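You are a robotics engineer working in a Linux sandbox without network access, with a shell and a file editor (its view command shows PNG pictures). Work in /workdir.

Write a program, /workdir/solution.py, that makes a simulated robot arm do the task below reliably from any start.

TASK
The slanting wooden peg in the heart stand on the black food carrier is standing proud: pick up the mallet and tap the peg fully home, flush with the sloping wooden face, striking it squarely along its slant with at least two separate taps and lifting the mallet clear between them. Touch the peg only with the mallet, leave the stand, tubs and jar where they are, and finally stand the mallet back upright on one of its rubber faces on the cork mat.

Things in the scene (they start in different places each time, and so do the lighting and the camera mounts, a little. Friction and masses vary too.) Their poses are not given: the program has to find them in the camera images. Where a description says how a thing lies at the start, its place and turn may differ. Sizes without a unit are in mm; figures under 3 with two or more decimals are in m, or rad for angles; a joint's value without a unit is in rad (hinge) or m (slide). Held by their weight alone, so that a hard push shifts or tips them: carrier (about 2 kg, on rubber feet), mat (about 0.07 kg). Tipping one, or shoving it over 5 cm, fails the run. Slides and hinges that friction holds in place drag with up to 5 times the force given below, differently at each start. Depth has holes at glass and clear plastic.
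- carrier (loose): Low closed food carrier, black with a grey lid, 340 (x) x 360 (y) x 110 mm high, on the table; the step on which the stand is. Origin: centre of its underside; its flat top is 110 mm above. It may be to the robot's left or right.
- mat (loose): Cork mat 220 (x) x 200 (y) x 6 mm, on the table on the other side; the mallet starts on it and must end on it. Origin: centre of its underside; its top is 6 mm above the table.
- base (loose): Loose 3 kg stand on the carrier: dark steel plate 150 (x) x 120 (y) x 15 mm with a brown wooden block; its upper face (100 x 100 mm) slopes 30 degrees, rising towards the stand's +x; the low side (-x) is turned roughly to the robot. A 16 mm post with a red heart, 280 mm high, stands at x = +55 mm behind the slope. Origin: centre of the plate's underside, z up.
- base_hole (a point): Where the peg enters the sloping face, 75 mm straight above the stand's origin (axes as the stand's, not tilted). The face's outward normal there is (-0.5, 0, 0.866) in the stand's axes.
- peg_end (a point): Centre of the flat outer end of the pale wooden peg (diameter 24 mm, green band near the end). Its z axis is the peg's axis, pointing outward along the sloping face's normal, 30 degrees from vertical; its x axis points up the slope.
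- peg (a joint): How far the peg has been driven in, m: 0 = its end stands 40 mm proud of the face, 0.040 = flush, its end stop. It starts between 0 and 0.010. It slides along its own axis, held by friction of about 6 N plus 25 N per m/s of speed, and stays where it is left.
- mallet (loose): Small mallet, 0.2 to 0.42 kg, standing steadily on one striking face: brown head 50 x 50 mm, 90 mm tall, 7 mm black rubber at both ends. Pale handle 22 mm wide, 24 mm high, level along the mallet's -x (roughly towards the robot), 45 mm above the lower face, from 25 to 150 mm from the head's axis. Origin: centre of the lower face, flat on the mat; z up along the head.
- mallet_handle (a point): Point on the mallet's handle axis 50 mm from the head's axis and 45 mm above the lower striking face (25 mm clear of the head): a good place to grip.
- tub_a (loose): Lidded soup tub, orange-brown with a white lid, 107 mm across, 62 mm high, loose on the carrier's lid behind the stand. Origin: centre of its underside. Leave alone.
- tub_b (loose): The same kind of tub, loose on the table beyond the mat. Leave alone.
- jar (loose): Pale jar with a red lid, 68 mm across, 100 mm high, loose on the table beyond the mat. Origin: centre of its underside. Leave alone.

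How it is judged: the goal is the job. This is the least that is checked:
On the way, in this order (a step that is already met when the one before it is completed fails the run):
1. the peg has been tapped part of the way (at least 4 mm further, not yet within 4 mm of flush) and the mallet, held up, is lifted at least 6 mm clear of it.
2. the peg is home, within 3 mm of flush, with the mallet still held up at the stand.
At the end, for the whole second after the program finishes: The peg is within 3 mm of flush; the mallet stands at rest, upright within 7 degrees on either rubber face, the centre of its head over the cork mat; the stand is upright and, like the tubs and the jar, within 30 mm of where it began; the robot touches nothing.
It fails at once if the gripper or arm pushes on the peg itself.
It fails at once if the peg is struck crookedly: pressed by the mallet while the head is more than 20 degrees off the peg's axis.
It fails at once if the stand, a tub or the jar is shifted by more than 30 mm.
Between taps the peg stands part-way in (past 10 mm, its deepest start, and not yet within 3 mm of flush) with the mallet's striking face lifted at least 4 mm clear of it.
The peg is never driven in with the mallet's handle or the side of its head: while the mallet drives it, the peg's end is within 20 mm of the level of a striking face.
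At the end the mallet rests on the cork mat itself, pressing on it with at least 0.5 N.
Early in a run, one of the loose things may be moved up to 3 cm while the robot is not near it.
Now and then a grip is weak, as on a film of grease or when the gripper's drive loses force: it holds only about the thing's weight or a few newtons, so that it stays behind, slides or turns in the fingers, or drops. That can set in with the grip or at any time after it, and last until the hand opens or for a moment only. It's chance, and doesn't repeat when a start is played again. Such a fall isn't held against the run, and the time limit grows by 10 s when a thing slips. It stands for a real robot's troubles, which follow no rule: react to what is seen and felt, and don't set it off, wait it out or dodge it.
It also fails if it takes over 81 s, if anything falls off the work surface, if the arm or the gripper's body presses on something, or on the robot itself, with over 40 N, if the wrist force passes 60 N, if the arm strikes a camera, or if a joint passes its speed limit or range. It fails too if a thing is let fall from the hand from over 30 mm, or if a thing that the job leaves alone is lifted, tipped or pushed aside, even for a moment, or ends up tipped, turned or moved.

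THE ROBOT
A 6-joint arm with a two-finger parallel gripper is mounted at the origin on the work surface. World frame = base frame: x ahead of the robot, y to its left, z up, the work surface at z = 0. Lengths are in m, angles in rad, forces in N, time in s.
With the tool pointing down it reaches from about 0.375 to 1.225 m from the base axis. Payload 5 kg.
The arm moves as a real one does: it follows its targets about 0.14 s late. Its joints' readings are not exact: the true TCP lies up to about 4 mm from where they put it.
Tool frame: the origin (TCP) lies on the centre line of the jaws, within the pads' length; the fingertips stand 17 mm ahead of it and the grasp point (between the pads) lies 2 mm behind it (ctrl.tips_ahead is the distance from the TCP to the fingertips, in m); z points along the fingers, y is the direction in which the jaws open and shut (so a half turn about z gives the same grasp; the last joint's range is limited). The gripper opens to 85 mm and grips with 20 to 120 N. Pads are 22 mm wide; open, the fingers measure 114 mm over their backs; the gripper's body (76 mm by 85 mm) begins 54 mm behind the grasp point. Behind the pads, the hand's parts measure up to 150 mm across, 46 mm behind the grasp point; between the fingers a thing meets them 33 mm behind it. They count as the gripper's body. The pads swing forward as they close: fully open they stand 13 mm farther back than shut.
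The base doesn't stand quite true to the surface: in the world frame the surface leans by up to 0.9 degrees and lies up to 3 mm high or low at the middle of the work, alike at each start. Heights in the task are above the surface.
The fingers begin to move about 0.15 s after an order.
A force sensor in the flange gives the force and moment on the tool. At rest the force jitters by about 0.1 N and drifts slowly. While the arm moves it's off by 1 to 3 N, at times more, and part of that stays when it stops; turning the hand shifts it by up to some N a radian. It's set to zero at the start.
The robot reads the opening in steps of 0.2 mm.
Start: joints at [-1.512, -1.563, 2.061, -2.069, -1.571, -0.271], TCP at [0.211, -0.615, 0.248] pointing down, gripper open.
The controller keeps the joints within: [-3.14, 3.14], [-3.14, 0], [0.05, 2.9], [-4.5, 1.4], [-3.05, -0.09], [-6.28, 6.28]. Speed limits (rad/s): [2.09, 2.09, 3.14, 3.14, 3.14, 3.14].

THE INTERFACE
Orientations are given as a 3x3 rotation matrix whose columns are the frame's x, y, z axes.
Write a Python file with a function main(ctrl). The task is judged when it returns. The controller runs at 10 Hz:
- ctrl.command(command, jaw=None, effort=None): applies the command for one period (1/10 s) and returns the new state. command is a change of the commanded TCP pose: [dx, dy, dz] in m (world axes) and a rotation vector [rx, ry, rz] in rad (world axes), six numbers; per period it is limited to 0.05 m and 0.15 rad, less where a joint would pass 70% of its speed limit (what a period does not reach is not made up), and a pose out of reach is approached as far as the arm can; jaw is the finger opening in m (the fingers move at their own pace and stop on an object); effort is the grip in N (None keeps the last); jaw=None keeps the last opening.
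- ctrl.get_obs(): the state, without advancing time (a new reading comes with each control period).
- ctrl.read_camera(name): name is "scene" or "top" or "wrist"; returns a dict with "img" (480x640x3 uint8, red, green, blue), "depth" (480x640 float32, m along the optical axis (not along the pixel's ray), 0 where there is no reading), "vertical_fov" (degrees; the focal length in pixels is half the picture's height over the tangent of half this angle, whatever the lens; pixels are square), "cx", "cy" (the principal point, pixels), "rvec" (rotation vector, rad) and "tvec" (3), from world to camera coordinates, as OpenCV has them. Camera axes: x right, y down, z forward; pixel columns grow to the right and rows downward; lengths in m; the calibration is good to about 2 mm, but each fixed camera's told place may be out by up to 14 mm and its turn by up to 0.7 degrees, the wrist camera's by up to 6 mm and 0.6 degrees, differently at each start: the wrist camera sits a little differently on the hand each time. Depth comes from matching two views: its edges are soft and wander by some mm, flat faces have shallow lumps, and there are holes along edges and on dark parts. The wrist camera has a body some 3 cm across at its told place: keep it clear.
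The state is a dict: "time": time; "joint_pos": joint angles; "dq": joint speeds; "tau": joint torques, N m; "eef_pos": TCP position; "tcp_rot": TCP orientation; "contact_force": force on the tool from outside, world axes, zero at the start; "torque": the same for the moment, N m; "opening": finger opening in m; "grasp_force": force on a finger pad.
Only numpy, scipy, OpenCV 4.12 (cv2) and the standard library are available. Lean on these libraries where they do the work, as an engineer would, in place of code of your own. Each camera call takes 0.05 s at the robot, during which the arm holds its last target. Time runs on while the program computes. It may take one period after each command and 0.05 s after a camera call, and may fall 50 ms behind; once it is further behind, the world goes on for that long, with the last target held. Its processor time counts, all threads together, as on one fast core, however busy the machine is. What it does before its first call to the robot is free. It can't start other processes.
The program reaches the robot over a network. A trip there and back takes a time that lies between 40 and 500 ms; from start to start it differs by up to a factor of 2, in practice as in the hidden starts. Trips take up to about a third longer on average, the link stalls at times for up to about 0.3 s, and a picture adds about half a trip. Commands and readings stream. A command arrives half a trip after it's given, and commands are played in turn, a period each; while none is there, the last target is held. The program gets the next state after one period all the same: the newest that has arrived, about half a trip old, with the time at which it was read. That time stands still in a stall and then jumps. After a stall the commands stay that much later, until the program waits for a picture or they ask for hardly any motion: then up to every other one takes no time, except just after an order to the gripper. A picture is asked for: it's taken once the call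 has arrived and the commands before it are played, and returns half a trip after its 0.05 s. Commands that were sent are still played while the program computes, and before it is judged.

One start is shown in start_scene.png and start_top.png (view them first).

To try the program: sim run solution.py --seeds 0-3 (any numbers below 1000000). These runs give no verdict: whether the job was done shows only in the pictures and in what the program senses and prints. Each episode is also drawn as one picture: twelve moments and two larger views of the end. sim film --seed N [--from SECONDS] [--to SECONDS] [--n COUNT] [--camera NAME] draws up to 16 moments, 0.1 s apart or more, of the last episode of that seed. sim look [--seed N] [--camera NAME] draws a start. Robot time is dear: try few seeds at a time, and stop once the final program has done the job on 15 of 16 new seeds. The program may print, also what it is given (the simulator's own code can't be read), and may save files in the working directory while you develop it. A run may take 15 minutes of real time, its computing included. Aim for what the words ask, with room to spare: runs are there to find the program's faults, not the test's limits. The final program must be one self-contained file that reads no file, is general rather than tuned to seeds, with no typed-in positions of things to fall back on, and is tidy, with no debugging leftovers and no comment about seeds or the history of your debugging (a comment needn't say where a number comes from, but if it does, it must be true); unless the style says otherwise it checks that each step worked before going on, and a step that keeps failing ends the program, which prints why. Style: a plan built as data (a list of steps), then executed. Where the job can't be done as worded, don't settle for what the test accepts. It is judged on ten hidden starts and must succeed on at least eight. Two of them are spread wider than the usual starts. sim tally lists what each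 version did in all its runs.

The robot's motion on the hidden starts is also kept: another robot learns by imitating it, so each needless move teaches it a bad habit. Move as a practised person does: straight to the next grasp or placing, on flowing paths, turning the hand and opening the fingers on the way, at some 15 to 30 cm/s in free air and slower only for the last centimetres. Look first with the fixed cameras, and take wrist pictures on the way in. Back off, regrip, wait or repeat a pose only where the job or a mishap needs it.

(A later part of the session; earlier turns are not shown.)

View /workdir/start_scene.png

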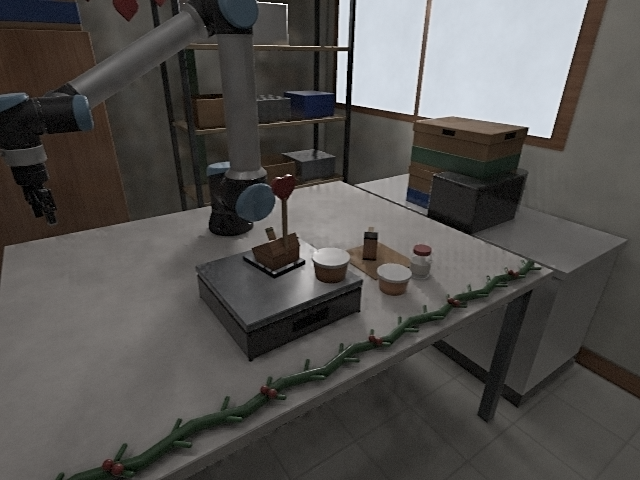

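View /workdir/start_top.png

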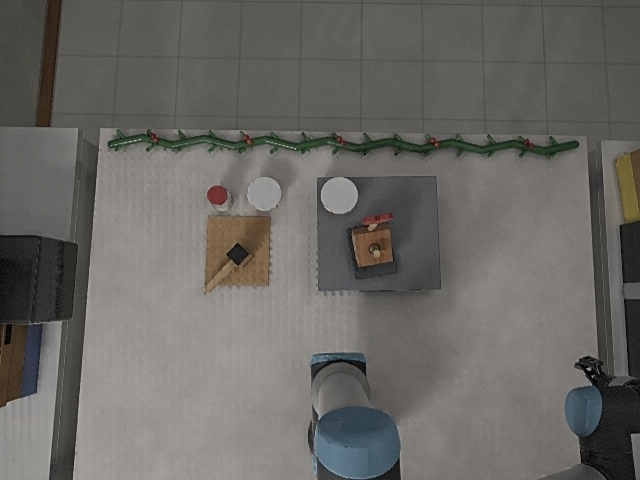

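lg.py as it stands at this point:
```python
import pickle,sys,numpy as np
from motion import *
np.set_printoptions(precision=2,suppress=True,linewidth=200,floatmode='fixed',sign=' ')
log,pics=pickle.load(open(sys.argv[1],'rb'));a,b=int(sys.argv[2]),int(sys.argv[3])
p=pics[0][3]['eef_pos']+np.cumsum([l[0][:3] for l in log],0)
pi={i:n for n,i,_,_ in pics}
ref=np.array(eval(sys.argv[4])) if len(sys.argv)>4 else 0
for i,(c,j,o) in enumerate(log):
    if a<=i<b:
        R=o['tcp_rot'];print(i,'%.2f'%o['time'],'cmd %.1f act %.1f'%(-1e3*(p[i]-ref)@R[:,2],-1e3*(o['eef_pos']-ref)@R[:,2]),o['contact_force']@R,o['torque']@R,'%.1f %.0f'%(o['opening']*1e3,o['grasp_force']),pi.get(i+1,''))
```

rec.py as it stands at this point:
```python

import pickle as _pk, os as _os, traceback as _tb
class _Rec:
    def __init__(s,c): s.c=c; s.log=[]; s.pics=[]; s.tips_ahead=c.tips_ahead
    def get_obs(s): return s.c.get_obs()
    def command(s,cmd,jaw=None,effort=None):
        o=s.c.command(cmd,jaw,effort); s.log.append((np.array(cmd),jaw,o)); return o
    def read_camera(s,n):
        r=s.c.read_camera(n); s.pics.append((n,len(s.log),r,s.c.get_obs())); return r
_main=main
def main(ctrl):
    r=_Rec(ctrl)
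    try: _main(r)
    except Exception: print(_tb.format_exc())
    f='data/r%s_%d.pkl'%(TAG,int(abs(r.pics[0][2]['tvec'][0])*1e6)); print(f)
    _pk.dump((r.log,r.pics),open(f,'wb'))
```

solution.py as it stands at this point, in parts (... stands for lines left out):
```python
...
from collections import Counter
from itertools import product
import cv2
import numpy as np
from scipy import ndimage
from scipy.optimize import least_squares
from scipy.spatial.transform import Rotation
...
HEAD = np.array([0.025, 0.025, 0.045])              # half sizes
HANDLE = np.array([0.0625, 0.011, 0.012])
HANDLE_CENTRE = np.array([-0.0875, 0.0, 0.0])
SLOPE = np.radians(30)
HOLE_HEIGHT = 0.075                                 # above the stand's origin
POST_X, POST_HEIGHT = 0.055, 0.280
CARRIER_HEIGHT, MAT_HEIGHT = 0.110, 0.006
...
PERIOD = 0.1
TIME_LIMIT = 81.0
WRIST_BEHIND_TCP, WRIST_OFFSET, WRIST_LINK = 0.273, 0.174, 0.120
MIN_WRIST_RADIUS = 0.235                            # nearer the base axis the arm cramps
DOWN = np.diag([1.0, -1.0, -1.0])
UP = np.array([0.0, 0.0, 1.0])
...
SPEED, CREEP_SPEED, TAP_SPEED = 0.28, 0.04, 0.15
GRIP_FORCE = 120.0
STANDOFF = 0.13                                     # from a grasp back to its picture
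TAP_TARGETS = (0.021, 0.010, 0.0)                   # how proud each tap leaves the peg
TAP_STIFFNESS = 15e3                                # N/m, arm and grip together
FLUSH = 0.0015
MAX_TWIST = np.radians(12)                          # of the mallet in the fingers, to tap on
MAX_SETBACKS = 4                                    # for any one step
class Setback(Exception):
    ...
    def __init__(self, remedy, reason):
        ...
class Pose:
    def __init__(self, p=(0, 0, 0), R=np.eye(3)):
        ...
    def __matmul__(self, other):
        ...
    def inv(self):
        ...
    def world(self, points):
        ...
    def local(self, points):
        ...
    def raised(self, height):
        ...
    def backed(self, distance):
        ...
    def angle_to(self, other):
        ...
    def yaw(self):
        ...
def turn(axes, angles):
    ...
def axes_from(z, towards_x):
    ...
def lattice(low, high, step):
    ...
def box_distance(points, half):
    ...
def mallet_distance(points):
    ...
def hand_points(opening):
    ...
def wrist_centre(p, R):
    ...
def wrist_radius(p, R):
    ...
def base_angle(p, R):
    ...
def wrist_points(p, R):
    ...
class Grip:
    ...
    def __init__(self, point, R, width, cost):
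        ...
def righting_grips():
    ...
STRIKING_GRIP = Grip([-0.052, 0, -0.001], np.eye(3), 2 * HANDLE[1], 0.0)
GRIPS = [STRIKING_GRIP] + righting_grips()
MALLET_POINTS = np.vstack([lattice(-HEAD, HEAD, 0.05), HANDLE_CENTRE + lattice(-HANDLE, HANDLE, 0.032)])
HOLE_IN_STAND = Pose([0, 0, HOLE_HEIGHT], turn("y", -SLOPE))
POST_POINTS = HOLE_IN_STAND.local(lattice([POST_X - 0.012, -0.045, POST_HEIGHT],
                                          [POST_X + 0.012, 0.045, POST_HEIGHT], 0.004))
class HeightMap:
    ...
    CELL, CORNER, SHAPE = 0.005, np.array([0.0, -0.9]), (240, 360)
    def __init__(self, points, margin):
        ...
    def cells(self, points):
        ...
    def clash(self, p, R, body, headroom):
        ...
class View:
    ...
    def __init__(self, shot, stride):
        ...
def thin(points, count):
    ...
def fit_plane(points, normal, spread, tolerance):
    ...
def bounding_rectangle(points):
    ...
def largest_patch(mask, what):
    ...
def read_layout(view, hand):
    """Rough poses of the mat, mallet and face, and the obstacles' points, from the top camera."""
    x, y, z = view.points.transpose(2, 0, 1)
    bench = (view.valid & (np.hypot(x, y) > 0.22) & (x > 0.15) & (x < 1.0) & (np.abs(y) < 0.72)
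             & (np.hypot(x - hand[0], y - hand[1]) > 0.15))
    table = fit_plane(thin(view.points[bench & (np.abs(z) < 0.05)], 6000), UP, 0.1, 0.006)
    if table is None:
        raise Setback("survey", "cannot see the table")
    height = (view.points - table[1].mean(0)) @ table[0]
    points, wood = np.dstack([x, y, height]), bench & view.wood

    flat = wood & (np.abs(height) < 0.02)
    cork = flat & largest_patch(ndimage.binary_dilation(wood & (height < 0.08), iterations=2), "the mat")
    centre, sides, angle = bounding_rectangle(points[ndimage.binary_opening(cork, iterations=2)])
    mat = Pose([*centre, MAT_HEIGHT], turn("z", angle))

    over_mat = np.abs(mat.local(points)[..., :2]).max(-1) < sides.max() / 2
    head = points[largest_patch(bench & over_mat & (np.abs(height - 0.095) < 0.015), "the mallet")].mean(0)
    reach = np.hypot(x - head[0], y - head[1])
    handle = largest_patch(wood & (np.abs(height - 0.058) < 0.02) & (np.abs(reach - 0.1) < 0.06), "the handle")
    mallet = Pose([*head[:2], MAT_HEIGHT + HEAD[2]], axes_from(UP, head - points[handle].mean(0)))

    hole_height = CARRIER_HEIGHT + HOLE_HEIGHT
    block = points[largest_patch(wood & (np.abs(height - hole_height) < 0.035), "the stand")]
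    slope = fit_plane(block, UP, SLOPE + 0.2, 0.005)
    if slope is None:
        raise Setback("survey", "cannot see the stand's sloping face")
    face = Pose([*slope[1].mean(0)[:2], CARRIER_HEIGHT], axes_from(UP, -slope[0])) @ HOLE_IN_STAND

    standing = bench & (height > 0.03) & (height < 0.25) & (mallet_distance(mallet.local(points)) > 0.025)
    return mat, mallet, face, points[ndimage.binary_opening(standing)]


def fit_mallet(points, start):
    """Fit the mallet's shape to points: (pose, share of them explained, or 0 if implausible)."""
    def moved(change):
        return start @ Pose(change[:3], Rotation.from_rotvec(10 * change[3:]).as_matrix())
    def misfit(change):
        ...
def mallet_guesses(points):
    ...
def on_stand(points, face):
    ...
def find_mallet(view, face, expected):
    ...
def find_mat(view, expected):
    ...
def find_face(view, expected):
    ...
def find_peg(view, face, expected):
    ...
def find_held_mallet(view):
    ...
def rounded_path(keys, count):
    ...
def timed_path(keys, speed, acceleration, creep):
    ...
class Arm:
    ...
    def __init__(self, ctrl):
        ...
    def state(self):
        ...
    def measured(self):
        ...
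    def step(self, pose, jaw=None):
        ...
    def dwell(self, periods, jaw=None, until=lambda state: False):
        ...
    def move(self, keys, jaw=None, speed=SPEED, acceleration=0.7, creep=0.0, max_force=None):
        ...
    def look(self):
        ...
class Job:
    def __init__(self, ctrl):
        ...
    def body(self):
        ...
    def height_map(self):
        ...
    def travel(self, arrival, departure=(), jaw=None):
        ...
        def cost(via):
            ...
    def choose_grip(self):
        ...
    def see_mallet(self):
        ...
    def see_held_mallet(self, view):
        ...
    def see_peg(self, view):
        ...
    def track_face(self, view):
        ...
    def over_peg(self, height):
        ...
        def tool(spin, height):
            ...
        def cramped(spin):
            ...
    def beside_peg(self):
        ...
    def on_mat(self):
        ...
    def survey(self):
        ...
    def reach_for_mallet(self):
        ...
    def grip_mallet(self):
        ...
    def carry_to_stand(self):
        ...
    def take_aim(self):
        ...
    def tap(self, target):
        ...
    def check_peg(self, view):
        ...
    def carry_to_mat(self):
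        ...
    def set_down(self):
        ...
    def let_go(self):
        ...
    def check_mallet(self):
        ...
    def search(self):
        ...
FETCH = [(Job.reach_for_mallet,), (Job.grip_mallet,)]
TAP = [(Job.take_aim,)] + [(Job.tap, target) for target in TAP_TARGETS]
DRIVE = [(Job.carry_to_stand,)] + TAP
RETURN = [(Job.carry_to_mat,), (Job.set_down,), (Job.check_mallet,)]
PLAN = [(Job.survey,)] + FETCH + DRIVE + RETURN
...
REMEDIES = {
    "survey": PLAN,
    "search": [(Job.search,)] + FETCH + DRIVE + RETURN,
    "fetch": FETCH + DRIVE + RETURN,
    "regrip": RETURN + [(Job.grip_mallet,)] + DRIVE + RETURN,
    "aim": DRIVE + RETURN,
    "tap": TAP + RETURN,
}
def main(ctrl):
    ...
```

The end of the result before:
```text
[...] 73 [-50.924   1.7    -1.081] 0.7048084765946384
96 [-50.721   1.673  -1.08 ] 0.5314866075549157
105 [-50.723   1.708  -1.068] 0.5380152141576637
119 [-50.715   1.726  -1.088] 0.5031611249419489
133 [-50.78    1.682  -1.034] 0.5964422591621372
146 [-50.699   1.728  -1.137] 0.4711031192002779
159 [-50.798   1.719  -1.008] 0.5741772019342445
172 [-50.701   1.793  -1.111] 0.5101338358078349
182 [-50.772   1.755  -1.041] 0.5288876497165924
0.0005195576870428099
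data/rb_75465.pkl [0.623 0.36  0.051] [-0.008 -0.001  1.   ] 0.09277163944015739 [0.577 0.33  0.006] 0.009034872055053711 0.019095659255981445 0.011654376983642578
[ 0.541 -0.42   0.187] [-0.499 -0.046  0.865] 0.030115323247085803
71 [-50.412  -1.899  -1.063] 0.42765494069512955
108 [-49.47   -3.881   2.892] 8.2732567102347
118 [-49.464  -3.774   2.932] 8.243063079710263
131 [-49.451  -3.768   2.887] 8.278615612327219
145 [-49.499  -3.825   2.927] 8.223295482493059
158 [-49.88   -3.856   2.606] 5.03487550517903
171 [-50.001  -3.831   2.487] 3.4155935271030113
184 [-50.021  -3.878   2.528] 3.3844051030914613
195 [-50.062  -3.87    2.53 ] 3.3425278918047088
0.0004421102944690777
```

```bash
cd /workdir; python3 - <<'E'
s=open('solution.py').read()
s=s.replace('''    standing = bench & (height > 0.03) & (height < 0.25) & (mallet_distance(mallet.local(points)) > 0.025)
    return mat, mallet, face, points[ndimage.binary_opening(standing)]
''','''    standing = points[ndimage.binary_opening(bench & (height > 0.03) & (height < 0.25), iterations=2)]
    return mat, mallet, face, standing[mallet_distance(mallet.local(standing)) > 0.025]
''')
open('solution.py','w').write(s)
s=open('rec.py').read()
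s=s.replace("r.pics[0][2]['tvec']","r.pics[1][2]['tvec']")
open('rec.py','w').write(s)
E
cat > t2.py <<'E'
from solution import *
import pickle,glob,time
o=[]
for f in sorted(glob.glob('data/g*')):
    d=pickle.load(open(f,'rb'));t=time.time();mat,m,face,ob=read_layout(View(d['top'],1),d['obs']['eef_pos']);print(time.time()-t)
    o.append(cv2.applyColorMap((HeightMap(np.vstack([ob,face.world(POST_POINTS)]),.035).heights[::-1,::-1]*600).astype('u1'),cv2.COLORMAP_TURBO))
cv2.imwrite('a.png',np.vstack([np.hstack(o[:3]),np.hstack(o[3:])]))
E
python3 t2.py
cat > go.sh <<'E'
#!/bin/bash
# go.sh tag seeds [extra]
(cat solution.py; echo "TAG='$1'"; cat $3 /dev/null; cat rec.py) > x.py; sim run x.py --seeds $2
E
chmod +x go.sh; ./go.sh c 4-7
```

View /workdir/a.png

```text
0.16241765022277832
0.12575101852416992
0.134246826171875
0.13219666481018066
0.13546276092529297
0.13101983070373535
seed 4: ran (18.27 s, 0.17 s of it while the program computed)
  peaks (forces smoothed over 0.04 s; joint_speed as a share of its limit): {'wrist_N': 18.69, 'joint_speed': 0.35}
  printed:
    tapped with 14 N to about 21 mm proud
    tapped with 14 N to about 10 mm proud
    tapped with 21 N; the peg is seen 0.4 mm proud
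    the mallet leans 0.7 degrees, 2 mm from the mat's middle
    Done after 16.6 s: the peg is home and the mallet stands on the mat.
    data/rc_56549.pkl
seed 5: ran (20.92 s, 0.12 s of it while the program computed)
  peaks (forces smoothed over 0.04 s; joint_speed as a share of its limit): {'wrist_N': 12.88, 'joint_speed': 0.4}
  printed:
    tapped with 13 N to about 21 mm proud
    tapped with 13 N to about 11 mm proud
    tapped with 15 N; the peg is seen 0.7 mm proud
    the mallet leans 0.4 degrees, 3 mm from the mat's middle
    Done after 19.3 s: the peg is home and the mallet stands on the mat.
    data/rc_50712.pkl
seed 6: ran (18.68 s, 0.11 s of it while the program computed)
  peaks (forces smoothed over 0.04 s; joint_speed as a share of its limit): {'wrist_N': 14.36, 'joint_speed': 0.31}
  printed:
    tapped with 14 N to about 21 mm proud
    tapped with 12 N to about 10 mm proud
    tapped with 16 N; the peg is seen 1.0 mm proud
    the mallet leans 0.3 degrees, 2 mm from the mat's middle
    Done after 17.1 s: the peg is home and the mallet stands on the mat.
    data/rc_21410.pkl
seed 7: ran (19.77 s, 0.11 s of it while the program computed)
  peaks (forces smoothed over 0.04 s; joint_speed as a share of its limit): {'wrist_N': 12.05, 'joint_speed': 0.39}
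  printed:
    tapped with 14 N to about 22 mm proud
    tapped with 13 N to about 11 mm proud
    tapped with 16 N; the peg is seen 0.3 mm proud
    the mallet leans 0.3 degrees, 1 mm from the mat's middle
    Done after 18.1 s: the peg is home and the mallet stands on the mat.
    data/rc_42552.pkl
seed 4 drawn, picture: /workdir/pics/film_15_4.png
seed 5 drawn, picture: /workdir/pics/film_15_5.png
seed 6 drawn, picture: /workdir/pics/film_15_6.png
seed 7 drawn, picture: /workdir/pics/film_15_7.png
4 run
```

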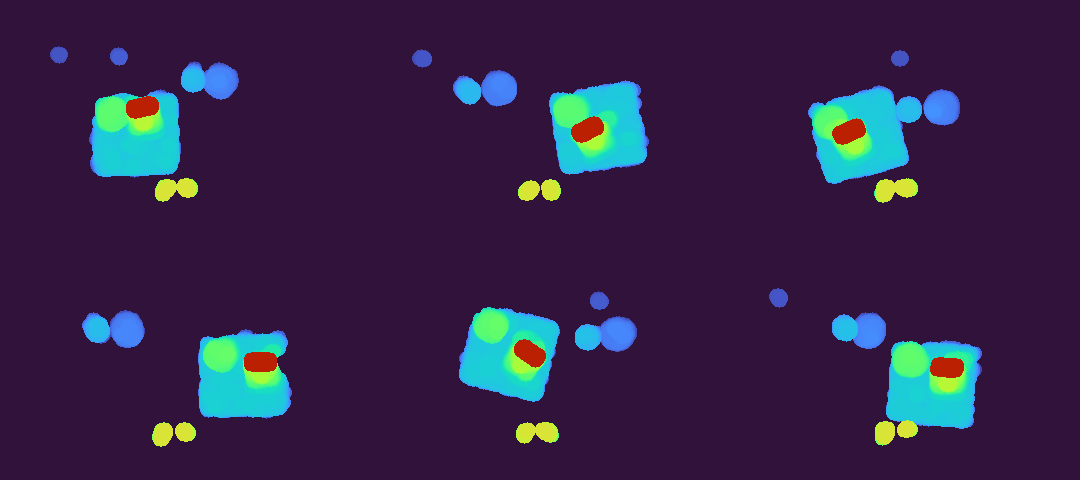

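```bash
cd /workdir; sed -i 's/np.hypot(x, y) > 0.22/np.hypot(x, y) > 0.3/' solution.py
cat > tr.py <<'E'
import pickle,sys,cv2,numpy as np
rows=[]
for f in sys.argv[1:]:
    log,pics=pickle.load(open(f,'rb'));P=np.array([l[2]['eef_pos'] for l in log]);T=np.array([l[2]['time'] for l in log])
    im=np.full((330,1600,3),255,'u1')
    cols=cv2.applyColorMap(np.linspace(0,255,len(P)).astype('u1')[:,None],cv2.COLORMAP_TURBO)[:,0].tolist()
    V=np.r_[0,np.linalg.norm(np.diff(P,axis=0),axis=1)/np.maximum(np.diff(T),1e-3)]
    for i,p in enumerate(P):
        cv2.circle(im,(int(220-p[1]*400),int(380-p[0]*400)),2,cols[i],-1)
        cv2.circle(im,(int(760-p[1]*450),int(320-p[2]*650)),2,cols[i],-1)
        if i:cv2.line(im,(int(1080+T[i-1]/T[-1]*510),int(320-V[i-1]*800)),(int(1080+T[i]/T[-1]*510),int(320-V[i]*800)),cols[i],1)
    cv2.putText(im,f,(10,15),0,.5,0);rows.append(im)
cv2.imwrite('a.png',np.vstack(rows))
E
python3 tr.py data/rc*;  python3 lg.py data/rc_42552.pkl 40 170 | cut -c1-100
```

View /workdir/a.png

View /workdir/pics/film_15_6.png

```text
40 5.07 cmd 85.3 act 151.1 [-4.98 -2.36 -1.00] [ 0.06 -0.09 -0.06] 55.0 0 
41 5.17 cmd 69.5 act 130.8 [-4.02 -1.06  0.32] [ 0.05 -0.10 -0.05] 55.0 0 
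42 5.27 cmd 60.1 act 108.1 [-3.56 -2.05 -0.90] [ 0.07 -0.09 -0.07] 55.0 0 
43 5.37 cmd 55.9 act 87.9 [-4.22 -1.66  0.86] [ 0.06 -0.11 -0.07] 55.0 0 
44 5.47 cmd 52.3 act 72.5 [-3.92 -2.91  0.17] [ 0.08 -0.10 -0.07] 55.0 0 
45 5.57 cmd 49.7 act 62.7 [-4.30 -2.43  0.37] [ 0.06 -0.10 -0.06] 55.0 0 
46 5.67 cmd 49.6 act 56.7 [-3.32 -1.21  0.08] [ 0.06 -0.06 -0.05] 55.0 0 
47 5.77 cmd 49.5 act 52.7 [-4.39 -2.24 -0.81] [ 0.06 -0.09 -0.07] 55.0 0 
48 5.87 cmd 49.5 act 50.4 [-3.76 -2.26 -0.03] [ 0.06 -0.10 -0.06] 55.0 0 
49 5.97 cmd 49.5 act 49.7 [-4.09 -2.08 -0.42] [ 0.05 -0.09 -0.06] 45.5 0 
50 6.07 cmd 49.4 act 49.5 [-4.17 -2.00 -0.59] [ 0.05 -0.08 -0.06] 30.5 0 
51 6.17 cmd 49.2 act 49.4 [ -7.51  -1.53 -10.92] [-0.20 -0.93 -0.04] 20.1 117 
52 6.27 cmd 52.6 act 49.4 [-7.14 -1.45 -8.81] [-0.21 -0.81 -0.05] 20.1 117 
53 6.37 cmd 63.1 act 49.4 [-7.05 -1.81 -8.41] [-0.22 -0.79 -0.05] 20.1 117 
54 6.47 cmd 80.8 act 50.5 [-3.93 -1.86  2.91] [ 0.06 -0.22 -0.05] 20.1 117 
55 6.57 cmd 103.2 act 55.2 [-4.02 -2.11  3.99] [ 0.05 -0.20 -0.06] 20.1 117 
56 6.67 cmd 124.9 act 65.7 [-3.99 -2.86  3.69] [ 0.11 -0.21 -0.07] 20.1 117 
57 6.77 cmd 143.1 act 81.2 [-4.60 -2.97  3.93] [ 0.22 -0.26 -0.08] 20.1 117 
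58 6.87 cmd 157.5 act 98.2 [-4.60 -3.16  3.01] [ 0.22 -0.25 -0.07] 20.1 117 
59 6.97 cmd 168.8 act 113.9 [-4.87 -2.73  1.75] [ 0.14 -0.28 -0.07] 20.1 117 
60 7.07 cmd 178.7 act 127.4 [-4.78 -1.63  2.59] [ 0.07 -0.32 -0.05] 20.1 117 
61 7.17 cmd 187.5 act 139.3 [-4.25 -1.66  2.89] [ 0.06 -0.37 -0.06] 20.1 117 
62 7.27 cmd 195.5 act 150.1 [-3.46 -1.31  2.63] [ 0.04 -0.41 -0.04] 20.1 117 
63 7.37 cmd 202.9 act 160.1 [-4.32 -1.59  2.85] [ 0.03 -0.46 -0.05] 20.1 117 
64 7.47 cmd 209.4 act 169.6 [-3.00 -0.10  3.20] [ 0.02 -0.50 -0.04] 20.1 117 
65 7.57 cmd 216.4 act 178.6 [-2.84 -0.65  2.01] [ 0.03 -0.53 -0.02] 20.1 117 
66 7.67 cmd 221.5 act 187.2 [-3.94 -1.47  2.84] [ 0.03 -0.58 -0.03] 20.1 117 
67 7.77 cmd 224.2 act 195.7 [-1.90 -0.72  2.63] [ 0.03 -0.63 -0.02] 20.1 117 
68 7.87 cmd 224.8 act 203.9 [-2.53 -0.93  2.05] [-0.03 -0.63 -0.02] 20.1 117 
69 7.97 cmd 223.7 act 211.0 [-2.10  0.55  1.52] [-0.06 -0.64 -0.01] 20.1 117 wrist
70 8.38 cmd 221.3 act 221.7 [-1.69 -0.49  2.58] [ 0.01 -0.75 -0.01] 20.1 117 
71 8.48 cmd 218.7 act 221.8 [-1.88 -0.16  2.92] [ 0.01 -0.77 -0.01] 20.1 117 
72 8.58 cmd 213.3 act 220.6 [-1.78 -0.57  1.95] [ 0.06 -0.76 -0.01] 20.1 117 
73 8.68 cmd 202.7 act 215.0 [-2.76 -0.62  3.23] [ 0.11 -0.82 -0.02] 20.1 117 
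74 8.78 cmd 183.9 act 202.0 [-2.25 -0.62  2.40] [ 0.14 -0.87 -0.03] 20.1 117 
75 8.88 cmd 158.4 act 180.3 [-1.47 -1.33  2.08] [ 0.14 -0.96 -0.02] 20.1 117 
76 8.98 cmd 126.2 act 150.1 [-2.99 -1.52  1.68] [ 0.08 -1.12 -0.02] 20.1 117 
77 9.08 cmd 92.1 act 116.0 [-3.99  0.38  2.18] [-0.07 -1.36 -0.01] 20.1 117 
78 9.18 cmd 66.9 act 85.4 [-3.92 -0.08  2.49] [-0.15 -1.51 -0.01] 20.1 117 wrist
79 9.60 cmd 41.3 act 45.6 [-4.63 -0.44  0.73] [ 0.02 -1.62 -0.03] 20.1 117 
80 9.70 cmd 28.7 act 45.3 [-3.94 -0.25  0.77] [ 0.00 -1.61 -0.02] 20.1 117 
81 9.80 cmd 16.0 act 43.9 [-4.11  0.16  1.00] [ 0.00 -1.62 -0.02] 20.1 117 
82 9.90 cmd 11.2 act 37.9 [-3.57 -0.03  1.02] [ 0.01 -1.60 -0.01] 20.1 117 
83 10.00 cmd 11.2 act 27.5 [-4.03 -0.79  1.03] [ 0.03 -1.58 -0.02] 20.1 117 
84 10.10 cmd 13.8 act 17.8 [ -6.05   0.66 -11.24] [-0.09 -1.41 -0.02] 20.1 119 
85 10.20 cmd 22.5 act 12.9 [-5.28  0.33 -8.97] [ 0.12 -1.32 -0.04] 20.1 119 
86 10.30 cmd 31.3 act 12.2 [-1.39 -0.75 -2.71] [ 0.21 -0.52 -0.05] 20.1 118 
87 10.40 cmd 35.0 act 16.1 [-4.05  0.87  2.69] [-0.01 -1.66 -0.02] 20.1 118 wrist
88 10.82 cmd 29.8 act 34.2 [-4.21  0.44  1.91] [-0.01 -1.62 -0.01] 20.1 118 
89 10.92 cmd 16.4 act 34.5 [-4.13 -0.08  2.05] [-0.00 -1.63 -0.01] 20.1 118 
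90 11.02 cmd 2.9 act 33.0 [-4.80 -1.08  1.73] [ 0.01 -1.64 -0.02] 20.1 118 
91 11.12 cmd -2.3 act 26.7 [-4.67 -0.29  1.11] [ 0.01 -1.60 -0.01] 20.1 118 
92 11.22 cmd -2.2 act 15.5 [-4.38  1.37  1.11] [ 0.01 -1.59 -0.02] 20.1 118 
93 11.32 cmd 0.4 act 5.1 [ -4.31   0.13 -11.09] [-0.05 -1.33 -0.00] 20.1 119 
94 11.42 cmd 9.1 act -0.2 [-4.65 -0.02 -9.53] [ 0.17 -1.32 -0.05] 20.1 119 
95 11.52 cmd 17.7 act -1.0 [-1.00 -1.15 -2.66] [ 0.29 -0.49 -0.06] 20.1 118 
96 11.62 cmd 21.3 act 2.8 [-3.28 -0.13  3.10] [-0.00 -1.64 -0.01] 20.1 118 wrist
97 12.03 cmd 16.5 act 20.5 [-4.12  0.01  2.85] [ 0.00 -1.62 -0.02] 20.1 118 
98 12.13 cmd 3.7 act 20.7 [-3.72  0.00  2.62] [-0.00 -1.63 -0.03] 20.1 118 
99 12.23 cmd -9.3 act 19.4 [-3.65 -0.61  2.24] [ 0.01 -1.63 -0.03] 20.1 118 
100 12.33 cmd -14.1 act 13.4 [-4.44 -0.47  0.30] [ 0.02 -1.61 -0.02] 20.1 118 
101 12.43 cmd -14.0 act 2.9 [-4.50  0.67  1.18] [ 0.02 -1.60 -0.03] 20.1 118 
102 12.53 cmd -14.2 act -7.1 [ -5.00   0.19 -11.07] [-0.07 -1.37 -0.01] 20.1 119 
103 12.63 cmd -11.0 act -12.1 [ -5.50  -1.24 -10.19] [ 0.12 -1.42 -0.04] 20.1 119 
104 12.73 cmd -1.4 act -13.7 [ -5.44  -0.45 -14.51] [-0.06 -1.33 -0.03] 20.1 120 
105 12.83 cmd 14.7 act -13.1 [-3.04 -0.70  0.47] [ 0.06 -1.27 -0.03] 20.1 118 
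106 12.93 cmd 36.5 act -8.6 [-4.56  0.58  2.07] [ 0.01 -1.62 -0.02] 20.1 118 
107 13.03 cmd 57.9 act 1.6 [-4.42  0.23  2.76] [-0.04 -1.61 -0.02] 20.1 118 
108 13.13 cmd 78.2 act 20.6 [-3.95  2.10  2.91] [-0.16 -1.62 -0.01] 20.1 118 
109 13.23 cmd 101.8 act 51.5 [-5.75  1.45  2.67] [-0.19 -1.60 -0.03] 20.1 117 
110 13.33 cmd 130.8 act 91.8 [-3.31  1.43  2.99] [-0.13 -1.45 -0.01] 20.1 117 
111 13.43 cmd 161.1 act 133.9 [-2.46  0.60  2.33] [-0.00 -1.21 -0.02] 20.1 117 
112 13.53 cmd 186.8 act 170.4 [-2.12  0.05  2.95] [ 0.09 -1.04 -0.01] 20.1 117 wrist
113 13.95 cmd 222.5 act 223.1 [-2.47  0.82  3.45] [-0.00 -0.80 -0.01] 20.1 117 
114 14.05 cmd 220.0 act 223.6 [-2.18 -0.09  3.60] [-0.00 -0.79 -0.02] 20.1 117 
115 14.15 cmd 215.3 act 223.5 [-1.54  1.20  2.86] [-0.04 -0.71  0.01] 20.1 117 
116 14.25 cmd 209.0 act 222.8 [-1.19  1.05  2.14] [-0.04 -0.65 -0.00] 20.1 117 
117 14.35 cmd 201.8 act 221.0 [-0.91  0.86  3.49] [-0.06 -0.62  0.00] 20.1 117 
118 14.45 cmd 194.5 act 218.0 [-1.75  0.93  4.17] [-0.07 -0.59 -0.00] 20.1 117 
119 14.55 cmd 186.8 act 213.9 [-2.45 -0.38  3.54] [-0.04 -0.58 -0.01] 20.1 117 
120 14.65 cmd 178.9 act 208.7 [-2.57  0.78  2.66] [-0.02 -0.59 -0.01] 20.1 117 
121 14.75 cmd 170.0 act 202.9 [-3.67  0.27  2.66] [ 0.00 -0.57 -0.02] 20.1 117 
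122 14.85 cmd 160.4 act 196.4 [-1.76 -0.54  2.36] [-0.00 -0.50 -0.02] 20.1 117 
123 14.95 cmd 149.6 act 189.2 [-2.83  0.64  1.88] [-0.02 -0.46 -0.02] 20.1 117 
124 15.05 cmd 137.2 act 181.2 [-2.28 -0.36  1.59] [ 0.02 -0.41 -0.03] 20.1 118 
125 15.15 cmd 124.2 act 172.3 [-3.20 -0.91  2.64] [ 0.02 -0.36 -0.03] 20.1 118 
126 15.25 cmd 112.7 act 162.1 [-1.83 -1.09  3.26] [ 0.04 -0.30 -0.02] 20.1 118 
127 15.35 cmd 106.7 act 150.4 [-3.73 -0.29  2.16] [ 0.10 -0.31 -0.03] 20.1 117 
128 15.45 cmd 106.8 act 137.2 [-4.17 -2.83  3.15] [ 0.19 -0.31 -0.04] 20.1 117 wrist
129 15.87 cmd 106.8 act 109.5 [-4.29 -1.54  2.58] [ 0.03 -0.22 -0.05] 20.1 118 
130 15.97 cmd 98.3 act 109.2 [-3.87 -1.31  2.60] [ 0.02 -0.21 -0.05] 20.1 118 
131 16.07 cmd 84.3 act 108.4 [-3.92 -0.50  2.23] [-0.01 -0.22 -0.04] 20.1 118 
132 16.17 cmd 70.5 act 104.6 [-4.56 -1.45  1.03] [ 0.02 -0.21 -0.04] 20.1 118 
133 16.27 cmd 62.5 act 96.1 [-3.61 -1.86  3.10] [ 0.02 -0.20 -0.05] 20.1 118 
134 16.37 cmd 58.8 act 84.0 [-3.59 -0.46  3.13] [ 0.01 -0.18 -0.03] 20.1 118 
135 16.47 cmd 55.6 act 72.5 [-3.31 -0.58  2.29] [ 0.02 -0.19 -0.03] 20.1 118 
136 16.57 cmd 52.2 act 64.6 [-3.55 -1.24  3.05] [ 0.02 -0.21 -0.03] 20.1 118 
137 16.67 cmd 49.7 act 59.6 [-2.67 -1.20  3.02] [ 0.01 -0.18 -0.03] 20.1 118 
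138 16.77 cmd 49.6 act 55.6 [-2.98 -0.58  3.34] [-0.01 -0.19 -0.03] 20.1 118 
139 16.87 cmd 49.6 act 52.3 [-3.04 -0.87  3.24] [ 0.01 -0.20 -0.04] 20.1 118 
140 16.97 cmd 49.7 act 50.3 [-3.48 -0.27  2.85] [-0.00 -0.19 -0.03] 20.1 118 
141 17.07 cmd 49.5 act 49.6 [-3.54 -0.56 -0.07] [ 0.00 -0.06 -0.04] 29.6 0 
142 17.17 cmd 49.4 act 49.4 [-3.39 -0.26 -0.21] [ 0.01 -0.08 -0.04] 44.5 0 
143 17.27 cmd 52.6 act 49.4 [-3.16 -0.78  0.11] [ 0.01 -0.07 -0.03] 54.8 0 
144 17.37 cmd 62.4 act 49.4 [-3.37 -0.63 -0.24] [ 0.01 -0.07 -0.03] 55.0 0 
145 17.47 cmd 78.5 act 50.4 [-2.93 -0.78  0.90] [ 0.01 -0.07 -0.04] 55.0 0 
146 17.57 cmd 101.4 act 54.8 [-3.50 -1.39  0.85] [ 0.03 -0.08 -0.04] 55.0 0 
147 17.67 cmd 127.9 act 64.6 [-3.22 -1.01  0.96] [ 0.01 -0.08 -0.03] 55.0 0 
148 17.77 cmd 150.8 act 80.5 [-3.19 -1.69  0.93] [ 0.02 -0.08 -0.04] 55.0 0 
149 17.87 cmd 166.6 act 102.1 [-3.43 -0.78  1.61] [ 0.00 -0.07 -0.03] 55.0 0 
150 17.97 cmd 176.1 act 126.0 [-1.96 -1.14 -0.02] [ 0.01 -0.08 -0.03] 55.0 0 
151 18.07 cmd 179.1 act 147.3 [-2.86 -1.26 -0.46] [ 0.02 -0.07 -0.04] 55.0 0 wrist
```

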